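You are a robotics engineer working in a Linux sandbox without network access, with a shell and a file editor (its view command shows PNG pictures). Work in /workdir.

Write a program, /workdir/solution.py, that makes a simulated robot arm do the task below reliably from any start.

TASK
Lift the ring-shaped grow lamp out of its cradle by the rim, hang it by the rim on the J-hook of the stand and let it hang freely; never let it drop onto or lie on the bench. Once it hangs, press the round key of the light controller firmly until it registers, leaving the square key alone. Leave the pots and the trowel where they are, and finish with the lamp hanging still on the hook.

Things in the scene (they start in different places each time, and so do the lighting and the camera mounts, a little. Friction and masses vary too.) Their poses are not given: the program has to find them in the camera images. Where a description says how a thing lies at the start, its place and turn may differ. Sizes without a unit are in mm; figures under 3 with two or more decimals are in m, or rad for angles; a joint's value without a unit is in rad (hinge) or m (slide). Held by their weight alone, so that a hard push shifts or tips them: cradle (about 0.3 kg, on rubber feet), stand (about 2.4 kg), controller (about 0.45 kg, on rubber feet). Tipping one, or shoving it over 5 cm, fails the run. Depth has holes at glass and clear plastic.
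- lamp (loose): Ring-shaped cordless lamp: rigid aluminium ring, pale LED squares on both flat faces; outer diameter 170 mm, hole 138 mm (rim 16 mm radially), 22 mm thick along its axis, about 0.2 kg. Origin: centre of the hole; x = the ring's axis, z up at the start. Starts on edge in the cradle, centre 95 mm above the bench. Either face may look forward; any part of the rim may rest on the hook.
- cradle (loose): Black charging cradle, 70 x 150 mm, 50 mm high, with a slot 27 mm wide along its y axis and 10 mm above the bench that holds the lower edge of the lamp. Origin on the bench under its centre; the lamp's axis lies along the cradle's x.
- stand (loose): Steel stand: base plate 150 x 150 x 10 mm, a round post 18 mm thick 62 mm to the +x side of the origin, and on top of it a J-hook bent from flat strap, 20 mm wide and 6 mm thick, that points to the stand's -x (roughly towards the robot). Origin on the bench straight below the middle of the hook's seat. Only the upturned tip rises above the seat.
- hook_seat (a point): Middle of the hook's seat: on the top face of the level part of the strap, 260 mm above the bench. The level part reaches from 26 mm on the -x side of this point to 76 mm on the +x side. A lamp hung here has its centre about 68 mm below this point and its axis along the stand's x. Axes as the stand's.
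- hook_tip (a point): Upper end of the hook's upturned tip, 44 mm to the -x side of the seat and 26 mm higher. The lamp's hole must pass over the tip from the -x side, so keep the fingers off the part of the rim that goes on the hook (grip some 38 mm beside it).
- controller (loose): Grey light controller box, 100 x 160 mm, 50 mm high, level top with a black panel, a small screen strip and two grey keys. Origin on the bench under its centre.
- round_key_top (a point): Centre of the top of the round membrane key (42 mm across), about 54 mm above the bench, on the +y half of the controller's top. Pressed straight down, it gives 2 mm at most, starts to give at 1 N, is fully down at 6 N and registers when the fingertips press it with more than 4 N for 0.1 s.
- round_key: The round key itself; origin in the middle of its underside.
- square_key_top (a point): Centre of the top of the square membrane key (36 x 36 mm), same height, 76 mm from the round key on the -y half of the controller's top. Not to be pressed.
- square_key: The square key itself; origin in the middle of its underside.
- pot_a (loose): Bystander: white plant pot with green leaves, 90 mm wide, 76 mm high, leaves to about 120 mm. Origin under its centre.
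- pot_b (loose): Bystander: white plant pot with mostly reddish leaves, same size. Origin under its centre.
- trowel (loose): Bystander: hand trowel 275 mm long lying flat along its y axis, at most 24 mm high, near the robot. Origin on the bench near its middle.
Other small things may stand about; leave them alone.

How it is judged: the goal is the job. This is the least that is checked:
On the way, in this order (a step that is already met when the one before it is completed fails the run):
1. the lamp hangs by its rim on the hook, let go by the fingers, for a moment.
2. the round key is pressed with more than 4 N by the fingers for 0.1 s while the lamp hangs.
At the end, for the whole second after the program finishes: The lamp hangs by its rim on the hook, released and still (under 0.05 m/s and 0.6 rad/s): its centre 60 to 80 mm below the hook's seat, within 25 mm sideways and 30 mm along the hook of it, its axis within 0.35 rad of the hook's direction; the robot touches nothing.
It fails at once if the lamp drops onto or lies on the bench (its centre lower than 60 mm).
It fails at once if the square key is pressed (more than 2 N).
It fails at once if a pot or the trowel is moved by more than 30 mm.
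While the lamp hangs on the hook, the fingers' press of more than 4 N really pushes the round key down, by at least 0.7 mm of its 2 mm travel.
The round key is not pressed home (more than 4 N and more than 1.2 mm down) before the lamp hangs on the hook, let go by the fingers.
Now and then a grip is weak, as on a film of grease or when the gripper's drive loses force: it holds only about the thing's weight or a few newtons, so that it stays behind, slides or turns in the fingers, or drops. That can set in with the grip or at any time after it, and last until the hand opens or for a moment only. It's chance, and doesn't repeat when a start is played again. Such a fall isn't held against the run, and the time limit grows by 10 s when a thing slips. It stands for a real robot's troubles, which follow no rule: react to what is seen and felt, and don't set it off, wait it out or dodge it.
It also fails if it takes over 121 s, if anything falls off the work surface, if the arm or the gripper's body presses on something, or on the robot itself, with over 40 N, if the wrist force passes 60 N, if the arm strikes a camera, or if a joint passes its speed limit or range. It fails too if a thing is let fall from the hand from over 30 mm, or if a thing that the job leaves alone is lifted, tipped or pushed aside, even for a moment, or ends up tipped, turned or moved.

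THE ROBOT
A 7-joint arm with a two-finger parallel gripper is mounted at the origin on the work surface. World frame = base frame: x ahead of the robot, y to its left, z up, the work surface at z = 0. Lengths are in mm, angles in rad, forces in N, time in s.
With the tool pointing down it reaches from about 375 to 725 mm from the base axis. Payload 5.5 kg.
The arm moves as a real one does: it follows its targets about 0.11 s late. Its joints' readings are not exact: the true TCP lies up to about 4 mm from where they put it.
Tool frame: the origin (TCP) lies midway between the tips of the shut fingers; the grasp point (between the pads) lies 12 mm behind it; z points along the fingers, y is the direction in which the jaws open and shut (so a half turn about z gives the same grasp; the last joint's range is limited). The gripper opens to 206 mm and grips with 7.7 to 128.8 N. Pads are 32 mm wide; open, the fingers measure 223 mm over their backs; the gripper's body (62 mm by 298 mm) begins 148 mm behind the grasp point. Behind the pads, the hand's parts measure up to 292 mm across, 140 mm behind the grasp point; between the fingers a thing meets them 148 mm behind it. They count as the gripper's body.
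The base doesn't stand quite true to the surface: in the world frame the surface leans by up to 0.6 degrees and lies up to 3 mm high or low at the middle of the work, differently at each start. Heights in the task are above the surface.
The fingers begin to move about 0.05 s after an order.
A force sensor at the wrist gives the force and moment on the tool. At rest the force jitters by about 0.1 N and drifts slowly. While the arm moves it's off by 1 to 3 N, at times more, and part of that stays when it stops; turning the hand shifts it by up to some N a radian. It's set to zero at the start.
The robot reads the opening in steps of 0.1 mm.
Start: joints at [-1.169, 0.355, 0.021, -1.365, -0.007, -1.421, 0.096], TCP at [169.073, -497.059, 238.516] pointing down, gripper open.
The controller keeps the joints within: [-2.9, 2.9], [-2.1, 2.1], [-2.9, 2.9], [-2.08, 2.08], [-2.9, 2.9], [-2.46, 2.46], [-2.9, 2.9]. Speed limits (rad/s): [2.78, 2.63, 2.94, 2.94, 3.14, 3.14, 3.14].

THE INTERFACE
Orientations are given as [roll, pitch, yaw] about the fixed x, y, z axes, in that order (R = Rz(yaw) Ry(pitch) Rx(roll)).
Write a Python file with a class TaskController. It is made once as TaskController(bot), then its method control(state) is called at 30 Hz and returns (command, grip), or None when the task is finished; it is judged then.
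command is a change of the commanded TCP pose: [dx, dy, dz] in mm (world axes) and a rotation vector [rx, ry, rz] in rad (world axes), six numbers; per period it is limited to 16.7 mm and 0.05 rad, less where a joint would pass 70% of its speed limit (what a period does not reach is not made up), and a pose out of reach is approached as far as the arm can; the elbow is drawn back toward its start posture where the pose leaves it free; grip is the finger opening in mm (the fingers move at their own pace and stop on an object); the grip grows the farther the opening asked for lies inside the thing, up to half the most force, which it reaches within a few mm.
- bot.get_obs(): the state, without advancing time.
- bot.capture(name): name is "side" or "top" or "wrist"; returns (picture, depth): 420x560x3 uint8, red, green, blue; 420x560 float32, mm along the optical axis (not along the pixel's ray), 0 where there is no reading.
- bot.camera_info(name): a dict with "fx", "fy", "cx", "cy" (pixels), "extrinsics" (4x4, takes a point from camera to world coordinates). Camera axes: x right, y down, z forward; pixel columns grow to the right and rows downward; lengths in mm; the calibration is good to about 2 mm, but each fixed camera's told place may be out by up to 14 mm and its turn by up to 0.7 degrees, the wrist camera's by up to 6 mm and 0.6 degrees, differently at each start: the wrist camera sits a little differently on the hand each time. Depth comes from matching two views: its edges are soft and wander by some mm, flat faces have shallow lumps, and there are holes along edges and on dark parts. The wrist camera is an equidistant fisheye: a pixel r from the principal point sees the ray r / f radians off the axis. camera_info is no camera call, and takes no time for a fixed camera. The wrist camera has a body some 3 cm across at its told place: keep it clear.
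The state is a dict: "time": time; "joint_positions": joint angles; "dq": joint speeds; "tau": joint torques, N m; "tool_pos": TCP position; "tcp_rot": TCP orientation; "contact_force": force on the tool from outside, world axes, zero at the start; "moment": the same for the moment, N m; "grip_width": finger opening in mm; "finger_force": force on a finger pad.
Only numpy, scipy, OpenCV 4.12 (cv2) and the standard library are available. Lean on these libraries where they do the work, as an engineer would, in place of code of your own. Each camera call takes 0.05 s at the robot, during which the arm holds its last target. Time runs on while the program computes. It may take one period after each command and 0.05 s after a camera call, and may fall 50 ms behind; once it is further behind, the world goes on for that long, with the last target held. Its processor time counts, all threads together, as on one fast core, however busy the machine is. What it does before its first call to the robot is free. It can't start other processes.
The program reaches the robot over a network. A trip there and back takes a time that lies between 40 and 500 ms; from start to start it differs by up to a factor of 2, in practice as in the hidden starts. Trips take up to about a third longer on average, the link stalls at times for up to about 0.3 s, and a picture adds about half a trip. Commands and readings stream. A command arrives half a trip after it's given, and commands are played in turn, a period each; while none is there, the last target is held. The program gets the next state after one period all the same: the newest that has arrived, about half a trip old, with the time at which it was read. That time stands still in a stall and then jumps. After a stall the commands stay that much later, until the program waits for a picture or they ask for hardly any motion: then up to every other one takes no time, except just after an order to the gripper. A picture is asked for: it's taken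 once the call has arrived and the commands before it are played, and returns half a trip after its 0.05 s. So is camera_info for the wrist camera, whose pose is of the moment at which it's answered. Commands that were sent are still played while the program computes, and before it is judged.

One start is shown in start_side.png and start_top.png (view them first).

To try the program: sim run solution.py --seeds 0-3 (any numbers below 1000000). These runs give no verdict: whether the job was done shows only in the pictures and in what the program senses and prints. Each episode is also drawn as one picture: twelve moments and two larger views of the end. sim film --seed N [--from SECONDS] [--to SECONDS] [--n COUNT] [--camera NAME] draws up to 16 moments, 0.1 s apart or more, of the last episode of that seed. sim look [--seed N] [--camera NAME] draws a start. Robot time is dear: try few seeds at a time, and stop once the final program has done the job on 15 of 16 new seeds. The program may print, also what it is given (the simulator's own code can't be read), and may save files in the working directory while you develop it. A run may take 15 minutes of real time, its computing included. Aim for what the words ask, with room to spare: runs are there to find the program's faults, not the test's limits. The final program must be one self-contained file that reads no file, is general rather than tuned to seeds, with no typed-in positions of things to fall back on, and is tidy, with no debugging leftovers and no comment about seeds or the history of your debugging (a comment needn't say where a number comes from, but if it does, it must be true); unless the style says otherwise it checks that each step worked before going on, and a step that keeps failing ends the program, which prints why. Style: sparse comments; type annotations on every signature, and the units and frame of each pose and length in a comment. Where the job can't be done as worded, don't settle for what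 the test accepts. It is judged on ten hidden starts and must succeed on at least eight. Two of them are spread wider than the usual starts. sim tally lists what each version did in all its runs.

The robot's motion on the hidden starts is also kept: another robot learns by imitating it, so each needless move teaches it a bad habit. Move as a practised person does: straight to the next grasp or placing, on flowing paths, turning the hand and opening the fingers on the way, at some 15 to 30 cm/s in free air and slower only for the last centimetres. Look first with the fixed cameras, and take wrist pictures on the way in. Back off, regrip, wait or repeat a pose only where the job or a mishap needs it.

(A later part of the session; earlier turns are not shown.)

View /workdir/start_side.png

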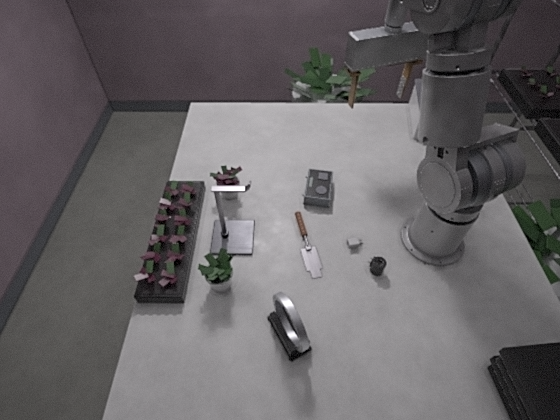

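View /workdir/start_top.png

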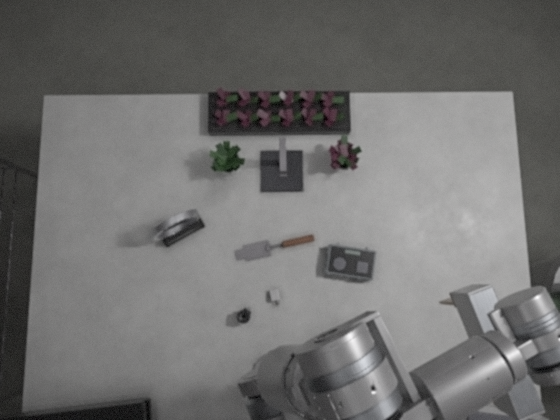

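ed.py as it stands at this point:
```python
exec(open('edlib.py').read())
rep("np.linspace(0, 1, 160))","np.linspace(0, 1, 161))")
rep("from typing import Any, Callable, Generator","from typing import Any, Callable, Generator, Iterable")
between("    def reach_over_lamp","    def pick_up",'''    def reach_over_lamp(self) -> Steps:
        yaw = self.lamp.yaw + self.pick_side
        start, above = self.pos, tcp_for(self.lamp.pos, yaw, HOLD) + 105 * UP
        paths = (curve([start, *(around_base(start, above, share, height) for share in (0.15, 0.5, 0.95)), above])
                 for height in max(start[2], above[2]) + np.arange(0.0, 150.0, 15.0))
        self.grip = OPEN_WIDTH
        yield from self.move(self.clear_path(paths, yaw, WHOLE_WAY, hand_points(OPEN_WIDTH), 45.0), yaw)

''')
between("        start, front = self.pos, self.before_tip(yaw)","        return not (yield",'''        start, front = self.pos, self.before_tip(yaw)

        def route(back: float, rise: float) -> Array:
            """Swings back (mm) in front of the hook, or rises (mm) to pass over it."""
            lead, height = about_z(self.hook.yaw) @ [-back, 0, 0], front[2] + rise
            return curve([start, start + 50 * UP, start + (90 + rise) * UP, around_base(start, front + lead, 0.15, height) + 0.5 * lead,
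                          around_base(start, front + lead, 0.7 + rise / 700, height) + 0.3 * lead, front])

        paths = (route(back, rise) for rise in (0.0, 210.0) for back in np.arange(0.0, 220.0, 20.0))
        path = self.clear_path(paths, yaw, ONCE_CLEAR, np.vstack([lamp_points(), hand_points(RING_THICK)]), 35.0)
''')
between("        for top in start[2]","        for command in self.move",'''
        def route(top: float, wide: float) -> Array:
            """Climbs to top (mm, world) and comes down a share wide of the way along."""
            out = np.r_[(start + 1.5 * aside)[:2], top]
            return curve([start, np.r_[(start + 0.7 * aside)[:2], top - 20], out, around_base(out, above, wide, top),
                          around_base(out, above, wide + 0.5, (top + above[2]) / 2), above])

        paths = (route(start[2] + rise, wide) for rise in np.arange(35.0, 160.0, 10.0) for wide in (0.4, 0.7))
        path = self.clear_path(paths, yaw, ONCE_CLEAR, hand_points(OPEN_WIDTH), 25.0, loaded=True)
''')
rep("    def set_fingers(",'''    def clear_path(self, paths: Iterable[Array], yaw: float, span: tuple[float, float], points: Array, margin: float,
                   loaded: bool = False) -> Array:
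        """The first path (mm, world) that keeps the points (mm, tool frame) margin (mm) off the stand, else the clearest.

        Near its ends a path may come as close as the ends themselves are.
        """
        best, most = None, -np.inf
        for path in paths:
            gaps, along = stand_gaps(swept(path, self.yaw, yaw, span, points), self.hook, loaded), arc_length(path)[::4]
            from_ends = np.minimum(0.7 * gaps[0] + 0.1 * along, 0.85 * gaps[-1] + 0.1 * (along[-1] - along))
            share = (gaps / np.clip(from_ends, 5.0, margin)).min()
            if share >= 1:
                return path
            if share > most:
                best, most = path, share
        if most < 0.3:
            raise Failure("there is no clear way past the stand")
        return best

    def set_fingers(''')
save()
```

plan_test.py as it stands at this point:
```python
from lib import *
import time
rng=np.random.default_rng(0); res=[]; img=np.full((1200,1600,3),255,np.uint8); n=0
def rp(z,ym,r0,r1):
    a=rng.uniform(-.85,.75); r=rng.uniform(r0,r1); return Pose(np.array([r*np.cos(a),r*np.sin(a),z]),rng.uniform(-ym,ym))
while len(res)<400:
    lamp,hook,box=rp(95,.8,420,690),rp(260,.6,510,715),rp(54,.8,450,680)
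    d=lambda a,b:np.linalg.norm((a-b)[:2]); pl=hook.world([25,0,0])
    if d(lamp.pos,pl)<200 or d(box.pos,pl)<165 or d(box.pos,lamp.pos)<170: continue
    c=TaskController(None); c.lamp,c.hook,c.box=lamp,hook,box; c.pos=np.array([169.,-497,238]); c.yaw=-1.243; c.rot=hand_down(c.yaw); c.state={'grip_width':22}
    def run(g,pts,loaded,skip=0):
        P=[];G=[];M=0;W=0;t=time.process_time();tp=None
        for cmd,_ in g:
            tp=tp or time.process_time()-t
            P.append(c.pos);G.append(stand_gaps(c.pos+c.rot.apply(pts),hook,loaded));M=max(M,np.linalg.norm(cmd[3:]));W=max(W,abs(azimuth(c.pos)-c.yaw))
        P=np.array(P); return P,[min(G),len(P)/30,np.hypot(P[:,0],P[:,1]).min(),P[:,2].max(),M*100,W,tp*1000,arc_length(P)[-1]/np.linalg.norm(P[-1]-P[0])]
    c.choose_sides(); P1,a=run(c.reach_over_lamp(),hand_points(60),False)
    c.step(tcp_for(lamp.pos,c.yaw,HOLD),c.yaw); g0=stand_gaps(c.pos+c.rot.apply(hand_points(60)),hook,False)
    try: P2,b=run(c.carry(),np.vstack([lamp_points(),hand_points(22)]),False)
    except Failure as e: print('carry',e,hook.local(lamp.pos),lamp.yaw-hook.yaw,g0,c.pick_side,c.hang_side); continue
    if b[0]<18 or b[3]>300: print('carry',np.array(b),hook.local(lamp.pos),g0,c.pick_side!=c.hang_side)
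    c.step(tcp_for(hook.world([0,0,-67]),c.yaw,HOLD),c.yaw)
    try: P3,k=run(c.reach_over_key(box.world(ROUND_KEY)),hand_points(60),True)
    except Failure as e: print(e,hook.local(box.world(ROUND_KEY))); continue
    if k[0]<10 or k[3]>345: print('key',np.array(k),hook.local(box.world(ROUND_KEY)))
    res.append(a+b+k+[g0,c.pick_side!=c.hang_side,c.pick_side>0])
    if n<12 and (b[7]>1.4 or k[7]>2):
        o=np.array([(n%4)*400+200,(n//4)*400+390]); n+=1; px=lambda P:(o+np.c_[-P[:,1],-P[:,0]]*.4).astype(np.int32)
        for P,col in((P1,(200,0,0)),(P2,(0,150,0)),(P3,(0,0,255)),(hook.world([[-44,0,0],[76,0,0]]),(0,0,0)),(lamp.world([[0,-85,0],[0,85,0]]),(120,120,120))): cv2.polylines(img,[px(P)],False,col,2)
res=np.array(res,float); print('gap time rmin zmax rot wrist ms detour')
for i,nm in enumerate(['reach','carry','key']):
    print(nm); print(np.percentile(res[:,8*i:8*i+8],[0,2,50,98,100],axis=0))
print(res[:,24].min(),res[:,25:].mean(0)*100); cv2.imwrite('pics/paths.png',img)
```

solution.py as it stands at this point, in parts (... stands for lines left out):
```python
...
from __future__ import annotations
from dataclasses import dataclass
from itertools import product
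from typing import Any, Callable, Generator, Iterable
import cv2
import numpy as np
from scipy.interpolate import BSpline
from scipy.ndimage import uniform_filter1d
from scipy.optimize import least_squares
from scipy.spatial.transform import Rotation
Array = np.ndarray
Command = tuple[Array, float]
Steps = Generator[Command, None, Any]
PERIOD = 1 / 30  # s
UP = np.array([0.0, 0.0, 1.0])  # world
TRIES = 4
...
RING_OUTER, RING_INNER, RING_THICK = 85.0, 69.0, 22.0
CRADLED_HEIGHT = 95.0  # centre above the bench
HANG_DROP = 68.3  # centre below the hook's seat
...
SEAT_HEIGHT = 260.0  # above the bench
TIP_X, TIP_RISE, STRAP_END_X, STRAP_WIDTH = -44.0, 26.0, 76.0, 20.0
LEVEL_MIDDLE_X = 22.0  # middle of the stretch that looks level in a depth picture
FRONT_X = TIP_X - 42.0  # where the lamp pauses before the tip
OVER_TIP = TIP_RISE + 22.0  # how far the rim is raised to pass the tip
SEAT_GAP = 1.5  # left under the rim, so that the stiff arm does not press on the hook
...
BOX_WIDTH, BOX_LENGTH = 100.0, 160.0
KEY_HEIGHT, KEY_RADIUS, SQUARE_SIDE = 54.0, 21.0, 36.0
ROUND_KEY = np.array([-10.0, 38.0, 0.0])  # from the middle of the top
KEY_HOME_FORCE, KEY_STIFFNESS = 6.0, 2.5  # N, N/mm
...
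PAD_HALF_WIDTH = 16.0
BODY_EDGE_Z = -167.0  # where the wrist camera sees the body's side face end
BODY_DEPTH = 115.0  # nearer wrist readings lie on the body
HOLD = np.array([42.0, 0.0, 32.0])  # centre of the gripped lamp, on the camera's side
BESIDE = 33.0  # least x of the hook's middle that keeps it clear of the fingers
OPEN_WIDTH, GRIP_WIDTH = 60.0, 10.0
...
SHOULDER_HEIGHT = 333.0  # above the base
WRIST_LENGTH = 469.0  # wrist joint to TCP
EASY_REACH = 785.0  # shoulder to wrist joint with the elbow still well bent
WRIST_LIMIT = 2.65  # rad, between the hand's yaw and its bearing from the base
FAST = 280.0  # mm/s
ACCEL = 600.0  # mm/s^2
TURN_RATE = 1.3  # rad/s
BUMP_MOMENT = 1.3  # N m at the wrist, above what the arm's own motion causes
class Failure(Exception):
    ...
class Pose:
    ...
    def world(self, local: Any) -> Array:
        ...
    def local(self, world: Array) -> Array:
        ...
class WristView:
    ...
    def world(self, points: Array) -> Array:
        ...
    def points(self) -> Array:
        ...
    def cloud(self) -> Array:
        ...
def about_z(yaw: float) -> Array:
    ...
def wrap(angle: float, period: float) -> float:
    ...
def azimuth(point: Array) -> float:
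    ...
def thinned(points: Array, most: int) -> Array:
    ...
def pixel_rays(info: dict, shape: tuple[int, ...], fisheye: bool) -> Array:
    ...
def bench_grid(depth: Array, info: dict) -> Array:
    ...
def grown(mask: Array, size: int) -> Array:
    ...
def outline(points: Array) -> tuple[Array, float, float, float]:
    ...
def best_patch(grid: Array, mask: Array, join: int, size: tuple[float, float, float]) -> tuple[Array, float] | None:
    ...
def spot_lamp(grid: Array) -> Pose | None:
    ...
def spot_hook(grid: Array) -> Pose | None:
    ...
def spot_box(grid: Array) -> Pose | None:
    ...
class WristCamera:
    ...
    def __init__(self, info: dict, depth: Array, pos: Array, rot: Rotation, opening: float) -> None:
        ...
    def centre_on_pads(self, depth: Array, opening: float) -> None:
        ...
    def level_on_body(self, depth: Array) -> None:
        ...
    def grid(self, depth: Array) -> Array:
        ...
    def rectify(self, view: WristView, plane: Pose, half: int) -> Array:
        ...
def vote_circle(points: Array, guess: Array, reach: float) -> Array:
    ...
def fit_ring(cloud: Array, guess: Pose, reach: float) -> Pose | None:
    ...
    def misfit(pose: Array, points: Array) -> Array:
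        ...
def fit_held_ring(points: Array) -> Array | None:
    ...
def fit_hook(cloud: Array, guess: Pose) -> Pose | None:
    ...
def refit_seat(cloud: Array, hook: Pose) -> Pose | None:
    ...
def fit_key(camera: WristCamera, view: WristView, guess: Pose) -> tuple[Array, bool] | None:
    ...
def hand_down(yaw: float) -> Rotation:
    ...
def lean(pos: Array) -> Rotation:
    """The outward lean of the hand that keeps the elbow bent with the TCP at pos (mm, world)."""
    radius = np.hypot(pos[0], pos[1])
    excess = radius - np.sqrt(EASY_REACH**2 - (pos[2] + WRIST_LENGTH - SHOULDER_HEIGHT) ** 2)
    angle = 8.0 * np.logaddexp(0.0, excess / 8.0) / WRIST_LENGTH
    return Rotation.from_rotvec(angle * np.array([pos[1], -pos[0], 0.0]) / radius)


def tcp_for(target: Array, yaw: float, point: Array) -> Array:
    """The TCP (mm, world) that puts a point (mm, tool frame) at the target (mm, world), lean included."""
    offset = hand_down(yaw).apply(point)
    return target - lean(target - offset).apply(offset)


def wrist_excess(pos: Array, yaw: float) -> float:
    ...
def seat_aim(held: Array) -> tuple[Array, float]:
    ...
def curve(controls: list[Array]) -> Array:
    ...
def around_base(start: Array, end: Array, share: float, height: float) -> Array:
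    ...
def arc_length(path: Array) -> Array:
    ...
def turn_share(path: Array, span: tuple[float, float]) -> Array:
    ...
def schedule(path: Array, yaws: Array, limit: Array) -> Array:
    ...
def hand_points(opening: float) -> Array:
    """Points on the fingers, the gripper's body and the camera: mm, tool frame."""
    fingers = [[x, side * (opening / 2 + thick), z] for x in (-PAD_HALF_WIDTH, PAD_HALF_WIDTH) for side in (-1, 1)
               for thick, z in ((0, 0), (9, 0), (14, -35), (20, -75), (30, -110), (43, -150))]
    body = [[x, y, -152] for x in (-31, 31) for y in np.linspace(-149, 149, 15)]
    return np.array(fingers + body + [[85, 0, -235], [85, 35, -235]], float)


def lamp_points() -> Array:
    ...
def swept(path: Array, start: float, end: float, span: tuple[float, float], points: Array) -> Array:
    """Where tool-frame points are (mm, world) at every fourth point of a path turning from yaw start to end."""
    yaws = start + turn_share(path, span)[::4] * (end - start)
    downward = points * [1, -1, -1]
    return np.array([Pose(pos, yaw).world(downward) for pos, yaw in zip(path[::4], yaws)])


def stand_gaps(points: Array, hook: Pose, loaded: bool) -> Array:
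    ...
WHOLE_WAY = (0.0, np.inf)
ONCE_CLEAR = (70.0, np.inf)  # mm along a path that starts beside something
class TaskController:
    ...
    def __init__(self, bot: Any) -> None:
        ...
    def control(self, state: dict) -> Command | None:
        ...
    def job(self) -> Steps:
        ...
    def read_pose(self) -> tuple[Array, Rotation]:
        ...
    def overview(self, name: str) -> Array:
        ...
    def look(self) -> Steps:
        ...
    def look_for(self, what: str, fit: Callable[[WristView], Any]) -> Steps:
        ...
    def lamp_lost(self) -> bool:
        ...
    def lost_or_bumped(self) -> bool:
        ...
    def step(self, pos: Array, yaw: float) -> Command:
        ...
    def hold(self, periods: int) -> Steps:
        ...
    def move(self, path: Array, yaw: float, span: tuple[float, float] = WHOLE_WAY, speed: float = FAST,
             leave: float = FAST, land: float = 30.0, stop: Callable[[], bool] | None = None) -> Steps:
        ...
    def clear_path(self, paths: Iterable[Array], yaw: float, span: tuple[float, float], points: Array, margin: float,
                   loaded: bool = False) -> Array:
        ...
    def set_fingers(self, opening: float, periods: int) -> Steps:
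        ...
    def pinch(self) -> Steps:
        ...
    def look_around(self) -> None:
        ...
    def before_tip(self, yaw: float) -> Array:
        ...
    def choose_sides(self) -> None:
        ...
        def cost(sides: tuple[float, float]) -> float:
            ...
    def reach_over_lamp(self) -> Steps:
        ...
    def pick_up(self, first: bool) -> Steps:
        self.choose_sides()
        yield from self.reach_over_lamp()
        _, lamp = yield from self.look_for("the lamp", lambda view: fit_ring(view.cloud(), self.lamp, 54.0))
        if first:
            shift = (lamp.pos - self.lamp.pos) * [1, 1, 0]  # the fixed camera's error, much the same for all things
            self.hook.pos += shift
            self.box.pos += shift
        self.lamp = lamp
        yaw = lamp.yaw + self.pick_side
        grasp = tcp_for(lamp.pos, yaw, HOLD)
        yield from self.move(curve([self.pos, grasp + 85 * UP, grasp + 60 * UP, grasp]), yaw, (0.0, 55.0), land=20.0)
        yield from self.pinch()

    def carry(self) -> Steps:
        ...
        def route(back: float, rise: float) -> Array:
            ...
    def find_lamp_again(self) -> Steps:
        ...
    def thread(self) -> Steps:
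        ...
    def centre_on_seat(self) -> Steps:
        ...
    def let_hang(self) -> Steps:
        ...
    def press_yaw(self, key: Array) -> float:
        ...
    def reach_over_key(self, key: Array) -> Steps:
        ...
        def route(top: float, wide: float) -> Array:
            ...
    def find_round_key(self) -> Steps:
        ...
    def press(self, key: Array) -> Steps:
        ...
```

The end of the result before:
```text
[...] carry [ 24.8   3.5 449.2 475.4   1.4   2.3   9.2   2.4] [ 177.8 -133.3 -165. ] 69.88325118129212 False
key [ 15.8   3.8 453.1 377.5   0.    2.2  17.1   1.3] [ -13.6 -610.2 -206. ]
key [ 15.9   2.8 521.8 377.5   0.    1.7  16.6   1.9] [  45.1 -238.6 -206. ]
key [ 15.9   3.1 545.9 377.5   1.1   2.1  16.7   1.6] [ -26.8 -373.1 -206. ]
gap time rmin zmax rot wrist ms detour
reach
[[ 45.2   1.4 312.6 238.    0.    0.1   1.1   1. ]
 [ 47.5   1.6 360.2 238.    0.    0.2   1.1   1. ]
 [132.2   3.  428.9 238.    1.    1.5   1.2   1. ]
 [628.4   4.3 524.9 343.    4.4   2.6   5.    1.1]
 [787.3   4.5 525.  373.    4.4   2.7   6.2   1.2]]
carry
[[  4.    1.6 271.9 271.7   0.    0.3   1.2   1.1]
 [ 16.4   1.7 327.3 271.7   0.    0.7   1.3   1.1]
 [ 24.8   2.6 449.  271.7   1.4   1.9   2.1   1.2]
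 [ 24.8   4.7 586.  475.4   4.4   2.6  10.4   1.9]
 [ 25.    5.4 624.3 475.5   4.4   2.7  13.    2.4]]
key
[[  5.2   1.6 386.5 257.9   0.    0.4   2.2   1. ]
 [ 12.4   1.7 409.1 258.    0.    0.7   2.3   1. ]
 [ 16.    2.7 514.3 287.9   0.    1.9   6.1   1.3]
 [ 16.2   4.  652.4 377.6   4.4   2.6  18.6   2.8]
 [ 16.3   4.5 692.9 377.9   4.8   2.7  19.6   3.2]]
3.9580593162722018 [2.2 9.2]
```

```bash
cd /workdir; cat > ed.py <<'E'
exec(open('edlib.py').read())
between("        best, most = None, -np.inf","    def set_fingers",'''        tried, shares = [], []
        for path in paths:
            gaps, along = stand_gaps(swept(path, self.yaw, yaw, span, points), self.hook, loaded), arc_length(path)[::4]
            leaving = 0.7 * gaps[0] + 0.15 * np.maximum(along - ONCE_CLEAR[0], 0)
            arriving = 0.8 * gaps[-1] + 0.05 * (along[-1] - along)
            tried.append(path)
            shares.append((gaps / np.clip(np.minimum(leaving, arriving), 5.0, margin)).min())
            if shares[-1] >= 1:
                return path
        if max(shares) < 0.3:
            raise Failure("there is no clear way past the stand")
        return tried[np.argmax(np.array(shares) > 0.9 * max(shares))]

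''')
rep("around_base(start, front + lead, 0.7 + rise / 700, height) + 0.3 * lead","around_base(start, front + lead, 0.8 + rise / 1000, height) + 0.2 * lead")
rep("np.arange(0.0, 220.0, 20.0)","np.arange(0.0, 320.0, 20.0)")
rep("hand_points(RING_THICK)]), 35.0)","hand_points(RING_THICK)]), 32.0)")
rep("[[x, y, -152] for x","[[x, y, -160] for x"); rep("(43, -150)","(43, -152)")
rep('''        grasp = tcp_for(lamp.pos, yaw, HOLD)
''','''        grasp = tcp_for(lamp.pos, yaw, HOLD)
        if stand_gaps(grasp + hand_down(yaw).apply(hand_points(OPEN_WIDTH)), self.hook, False) < 20:
            grasp += 16 * UP  # a shallower grip keeps the gripper's body above the hook
''')
save()
s=open('plan_test.py').read()
s=s.replace("if b[0]<18 or b[3]>300: print","if b[0]<10 or b[3]>300: print").replace("k[0]<10 or k[3]>345","k[0]<10 or k[3]>365")
s=s.replace("\n    try: P2","\n    if g0<20: c.pos=c.pos+16*UP\n    try: P2")
open('plan_test.py','w').write(s)
E
python3 ed.py; python3 plan_test.py | tail -60
```

View /workdir/pics/paths.png

```text
key [  8.9   3.1 572.2 308.4   0.9   2.2   9.3   1.2] [ -20.2 -493.1 -206. ]
key [  8.8   3.  575.4 308.6   1.    2.    9.7   1.2] [-114.2 -456.2 -206. ]
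carry [ 24.8   4.  443.9 475.4   0.5   0.8  12.5   1.9] [ 366.1  105.9 -165. ] 168.96994424495378 False
key [  9.8   2.5 630.1 308.1   0.8   1.8   9.5   1.7] [ -61.8 -231.7 -206. ]
key [  9.2   2.2 595.2 307.8   1.    2.2   8.4   2. ] [  41.6 -131.4 -206. ]
key [  9.7   2.8 584.7 309.6   1.    2.5   8.4   1.2] [ 113.6 -405.9 -206. ]
carry [ 24.8   3.9 468.  475.4   1.9   1.9  12.7   1.9] [ 300.1   93.5 -165. ] 202.55071765336214 False
key [  9.9   2.7 483.3 309.9   1.4   2.5   8.6   1.3] [   5.7 -386.4 -206. ]
key [  6.5   2.2 626.5 307.8   0.    1.6   9.7   2.1] [  14.  -133.2 -206. ]
carry [ 24.8   3.8 448.6 475.5   1.6   1.7  12.2   2. ] [ 258.6 -110.6 -165. ] 185.82545973818895 False
key [  9.5   3.1 586.5 308.    0.8   1.8   9.    1.2] [-196.2 -464.6 -206. ]
key [  5.2   2.2 566.6 307.8   0.    1.4   9.4   2. ] [  23.  -134.2 -206. ]
carry [ 24.8   3.5 483.1 475.5   1.8   2.2  11.6   2.3] [ 184.2 -136.9 -165. ] 90.31994400726498 False
key [  9.6   2.7 502.8 309.2   1.4   2.1   8.4   1.3] [-116.9 -371.7 -206. ]
carry [ 24.8   3.5 461.9 475.5   1.5   2.3  12.8   2.3] [ 177.8 -133.3 -165. ] 69.89040551660523 False
gap time rmin zmax rot wrist ms detour
reach
[[ 45.2   1.4 312.6 238.    0.    0.1   1.1   1. ]
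 [ 47.5   1.6 360.2 238.    0.    0.2   1.1   1. ]
 [138.4   3.  428.2 238.    1.    1.5   1.3   1. ]
 [629.7   4.3 524.9 343.    4.4   2.6   5.    1.1]
 [788.3   4.5 525.  373.    4.4   2.7   5.8   1.2]]
carry
[[ 17.2   1.5 247.2 271.5   0.    0.2   1.2   1.1]
 [ 20.2   1.7 337.  271.7   0.    0.7   1.3   1.1]
 [ 24.8   2.6 453.4 271.7   1.4   1.9   1.8   1.2]
 [ 24.8   4.1 589.8 272.3   4.4   2.6  10.1   1.6]
 [ 25.    4.5 624.3 475.5   4.4   2.7  12.8   2.3]]
key
[[  5.2   1.6 386.5 257.9   0.    0.4   2.2   1. ]
 [  9.8   1.7 408.9 258.    0.    0.8   2.3   1. ]
 [ 15.2   2.6 514.3 278.    0.    1.9   5.    1.2]
 [ 16.2   3.8 652.4 327.7   4.4   2.6  12.1   2.1]
 [ 16.3   4.2 692.9 347.6   4.6   2.7  16.6   2.8]]
1.0 [2.2 9. ]
```

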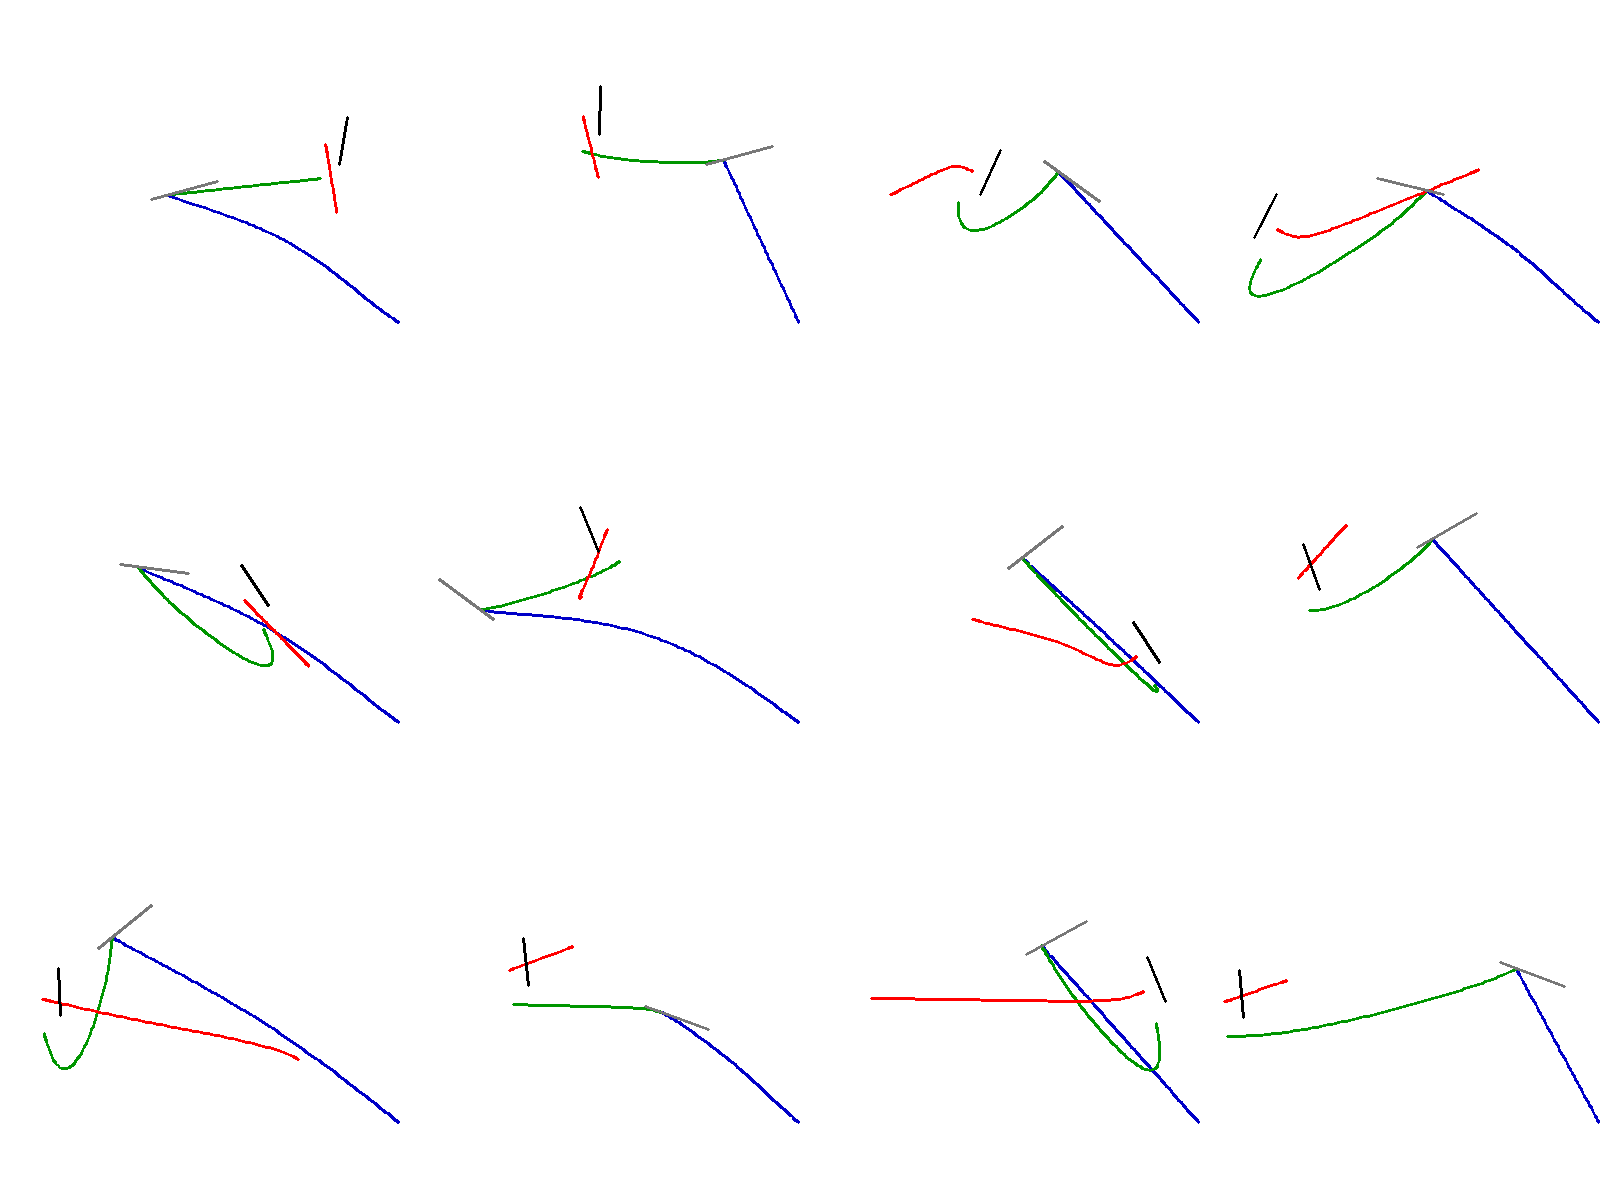

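```bash
cd /workdir; cat > ed.py <<'E'
exec(open('edlib.py').read())
between('            lead, height = about_z','        paths = (route(back','''            lead, height = about_z(self.hook.yaw) @ [-back, 0, 0], front[2] + rise
            near = min(150 / np.linalg.norm((front - start)[:2]), 0.45)
            gate = around_base(start, front, 1.0 if rise else 1 - near, height) + lead
            return curve([start, start + 50 * UP, start + (90 + rise) * UP, around_base(start, gate, 0.25, height) + near * lead,
                          gate, front])

''')
rep("np.arange(0.0, 320.0, 20.0)","np.arange(0.0, 260.0, 20.0)")
rep('''    downward = points * [1, -1, -1]
    return np.array([Pose(pos, yaw).world(downward) for pos, yaw in zip(path[::4], yaws)])
''','''    turns = lean(path[::4]) * Rotation.from_rotvec(yaws[:, None] * UP) * hand_down(0.0)
    return path[::4, None] + points @ turns.as_matrix().transpose(0, 2, 1)
''')
between("    radius = np.hypot(pos[0], pos[1])","def tcp_for",'''    radius = np.hypot(pos[..., 0], pos[..., 1])
    excess = radius - np.sqrt(EASY_REACH**2 - (pos[..., 2] + WRIST_LENGTH - SHOULDER_HEIGHT) ** 2)
    angle = 8.0 * np.logaddexp(0.0, excess / 8.0) / WRIST_LENGTH
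    return Rotation.from_rotvec((angle / radius)[..., None] * np.cross(pos, UP))


''')
save()
E
python3 ed.py; python3 plan_test.py | tail -60
```

View /workdir/pics/paths.png

```text
carry [ 24.8   4.2 491.2 475.4   1.1   1.4  10.4   1.7] [ 393.   283.1 -165. ] 363.0647884393789 False
carry [ 24.8   3.9 442.5 475.4   0.2   0.8   9.3   1.8] [ 366.1  105.9 -165. ] 168.96994424495378 False
key [  9.2   2.2 595.2 307.8   1.    2.2   7.5   2. ] [  41.6 -131.4 -206. ]
key [  9.7   2.8 584.7 309.6   1.    2.5   7.    1.2] [ 113.6 -405.9 -206. ]
carry [ 24.8   3.8 469.8 475.4   1.8   1.9   9.2   1.9] [ 300.1   93.5 -165. ] 202.55071765336214 False
key [  9.9   2.7 483.3 309.9   1.4   2.5   6.9   1.3] [   5.7 -386.4 -206. ]
key [  6.5   2.2 626.5 307.8   0.    1.6   7.8   2.1] [  14.  -133.2 -206. ]
carry [ 24.8   4.1 427.5 475.4   0.9   1.7   9.5   1.7] [ 344.5  274.9 -165. ] 336.3553342346453 False
carry [ 24.8   3.7 450.9 475.4   1.5   1.7   9.1   2. ] [ 258.6 -110.6 -165. ] 185.82545973818895 False
key [  5.2   2.2 566.6 307.8   0.    1.4   7.4   2. ] [  23.  -134.2 -206. ]
carry [ 24.8   3.4 485.4 475.4   1.7   2.2   8.7   2.3] [ 184.2 -136.9 -165. ] 90.31994400726498 False
carry [ 24.8   3.4 464.  475.4   1.3   2.3   8.4   2.3] [ 177.8 -133.3 -165. ] 69.89040551660523 False
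gap time rmin zmax rot wrist ms detour
reach
[[ 45.2   1.4 312.6 238.    0.    0.1   1.    1. ]
 [ 47.5   1.6 360.2 238.    0.    0.2   1.    1. ]
 [138.4   3.  428.2 238.    1.    1.5   1.1   1. ]
 [629.7   4.3 524.9 343.    4.4   2.6   4.1   1.1]
 [788.3   4.5 525.  373.    4.4   2.7   5.    1.2]]
carry
[[ 17.2   1.6 254.9 271.5   0.    0.2   1.2   1.1]
 [ 20.3   1.7 338.  271.7   0.    0.7   1.2   1.1]
 [ 24.8   2.6 453.  271.7   1.4   1.9   1.6   1.2]
 [ 24.8   4.1 586.2 272.6   4.4   2.6   6.7   1.4]
 [ 25.    4.5 624.3 475.4   4.4   2.7  10.4   2.3]]
key
[[  5.2   1.6 386.5 257.9   0.    0.4   1.9   1. ]
 [ 11.2   1.7 408.9 258.    0.    0.8   2.    1. ]
 [ 15.2   2.5 514.3 278.    0.    1.9   4.1   1.2]
 [ 16.2   3.8 652.4 327.7   4.4   2.6   9.7   2.1]
 [ 16.3   4.2 692.9 347.6   4.6   2.7  11.8   2.8]]
1.0 [2.2 9. ]
```

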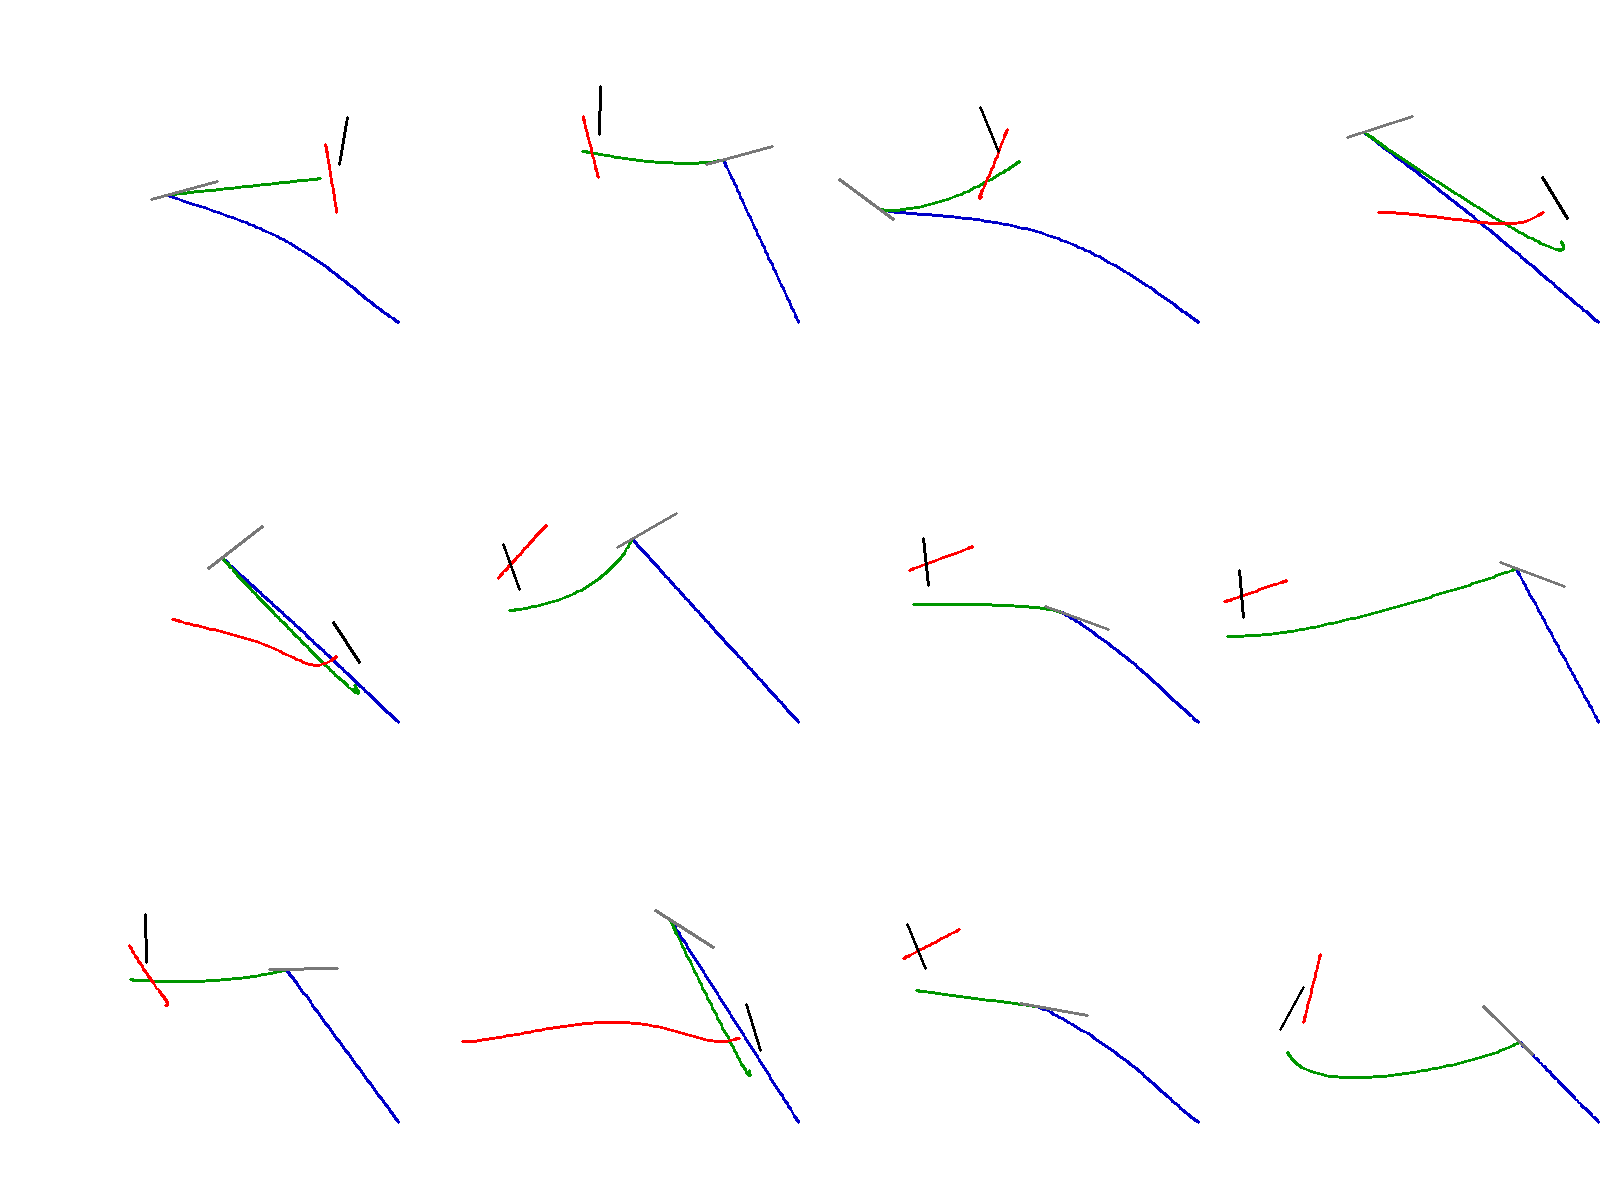

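```bash
cd /workdir; python3 - <<'E'
exec(open('edlib.py').read())
rep("start + 50 * UP, start + (90 + rise) * UP","start + 60 * UP, start + (115 + rise) * UP")
save()
E
cat > rock.py <<'E'

_B0=TaskController
class TaskController(_B0):
    def find_round_key(s):
        out=[];t0=s.state['time']
        yield from s.hold(120)
        for k in range(6):
            v=yield from s.look(); h=refit_seat(v.cloud(),s.hook)
            l=fit_ring(v.cloud(),Pose(s.hook.world([0,0,-HANG_DROP]),s.hook.yaw),30.)
            out.append('%.1f:%s'%(s.state['time']-t0,h.local(l.pos)[:2].round(1)))
        print(*out); raise Failure('dev end')
E
cat > f_turn.py <<'E'

_B1=TaskController
class TaskController(_B1):
    def pick_up(s,first):
        keep=HOLD.copy(); HOLD[:]=[2,0,55]
        yield from super().pick_up(first)
        HOLD[:]=keep
E
cat > f_stay.py <<'E'

_B1=TaskController
class TaskController(_B1):
    n=0
    def carry(s):
        s.n+=1; z=s.pos[2]; g=super().carry()
        while True:
            try: c,w=next(g)
            except StopIteration as e: return e.value
            yield c,(26. if s.n==1 and s.pos[2]<z+70 else w)
E
cat solution.py f_turn.py rock.py devtail.py > dev.py; sim run dev.py --seeds 20-21
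cat solution.py f_stay.py rock.py devtail.py > dev.py; sim run dev.py --seeds 22-23
```

```text
seed 20: ran (24.34 s, 0.06 s of it while the program computed)
  peaks (forces smoothed over 0.04 s; joint_speed as a share of its limit): {'wrist_N': 8.17, 'joint_speed': 0.29}
  printed:
    The lamp is not lined up with the tip; lining it up first.
    The lamp rocks on the hook; steadying it.
    The lamp hangs 69 mm below the seat, 0.7 mm to the side and -0.2 mm along the hook.
    4.4:[-0.3  0.4] 4.9:[-0.2  0.5] 5.3:[0.2 0.5] 5.7:[-0.4  0.6] 6.1:[-0.   0.5] 6.6:[-0.1  0.3]
    Stopped: dev end.
    log /workdir/data/r22130_26322.pkl
seed 21: ran (24.62 s)
  peaks (forces smoothed over 0.04 s; joint_speed as a share of its limit): {'wrist_N': 7.07, 'joint_speed': 0.42}
  printed:
    The lamp is not lined up with the tip; lining it up first.
    The lamp rocks on the hook; steadying it.
    The lamp hangs 68 mm below the seat, -0.7 mm to the side and -2.4 mm along the hook.
    4.5:[-2.8  0. ] 5.0:[-2.7  0. ] 5.4:[-2.6 -0.2] 5.9:[-2.5 -0.3] 6.4:[-2.5 -0.1] 6.8:[-2.7  0.1]
    Stopped: dev end.
    log /workdir/data/r22133_26321.pkl
seed 20 drawn, picture: /workdir/pics/film_28_20.png
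seed 21 drawn, picture: /workdir/pics/film_28_21.png
2 run
seed 22: ran (24.79 s, 0.05 s of it while the program computed)
  peaks (forces smoothed over 0.04 s; joint_speed as a share of its limit): {'wrist_N': 14.16, 'joint_speed': 0.2}
  printed:
    The lamp slipped out of the fingers.
    The lamp hangs 69 mm below the seat, -0.4 mm to the side and -0.1 mm along the hook.
    4.4:[-0.3  0.1] 4.8:[-0.4  0.3] 5.2:[-0.5  0.1] 5.6:[-0.1  0. ] 5.9:[-0.2  0.6] 6.3:[-0.4  0.5]
    Stopped: dev end.
    log /workdir/data/r22164_28879.pkl
seed 23: ran (24.96 s, 0.07 s of it while the program computed)
  peaks (forces smoothed over 0.04 s; joint_speed as a share of its limit): {'wrist_N': 12.65, 'joint_speed': 0.34}
  printed:
    The lamp slipped out of the fingers.
    The lamp hangs 69 mm below the seat, 3.1 mm to the side and -1.2 mm along the hook.
    4.4:[-0.8  0.6] 4.8:[-0.9  0.7] 5.2:[-0.8  1. ] 5.6:[-0.8  0.6] 6.0:[-0.7  0.8] 6.4:[-0.8  0.9]
    Stopped: dev end.
    log /workdir/data/r22162_28881.pkl
seed 22 drawn, picture: /workdir/pics/film_30_22.png
seed 23 drawn, picture: /workdir/pics/film_30_23.png
2 run
```

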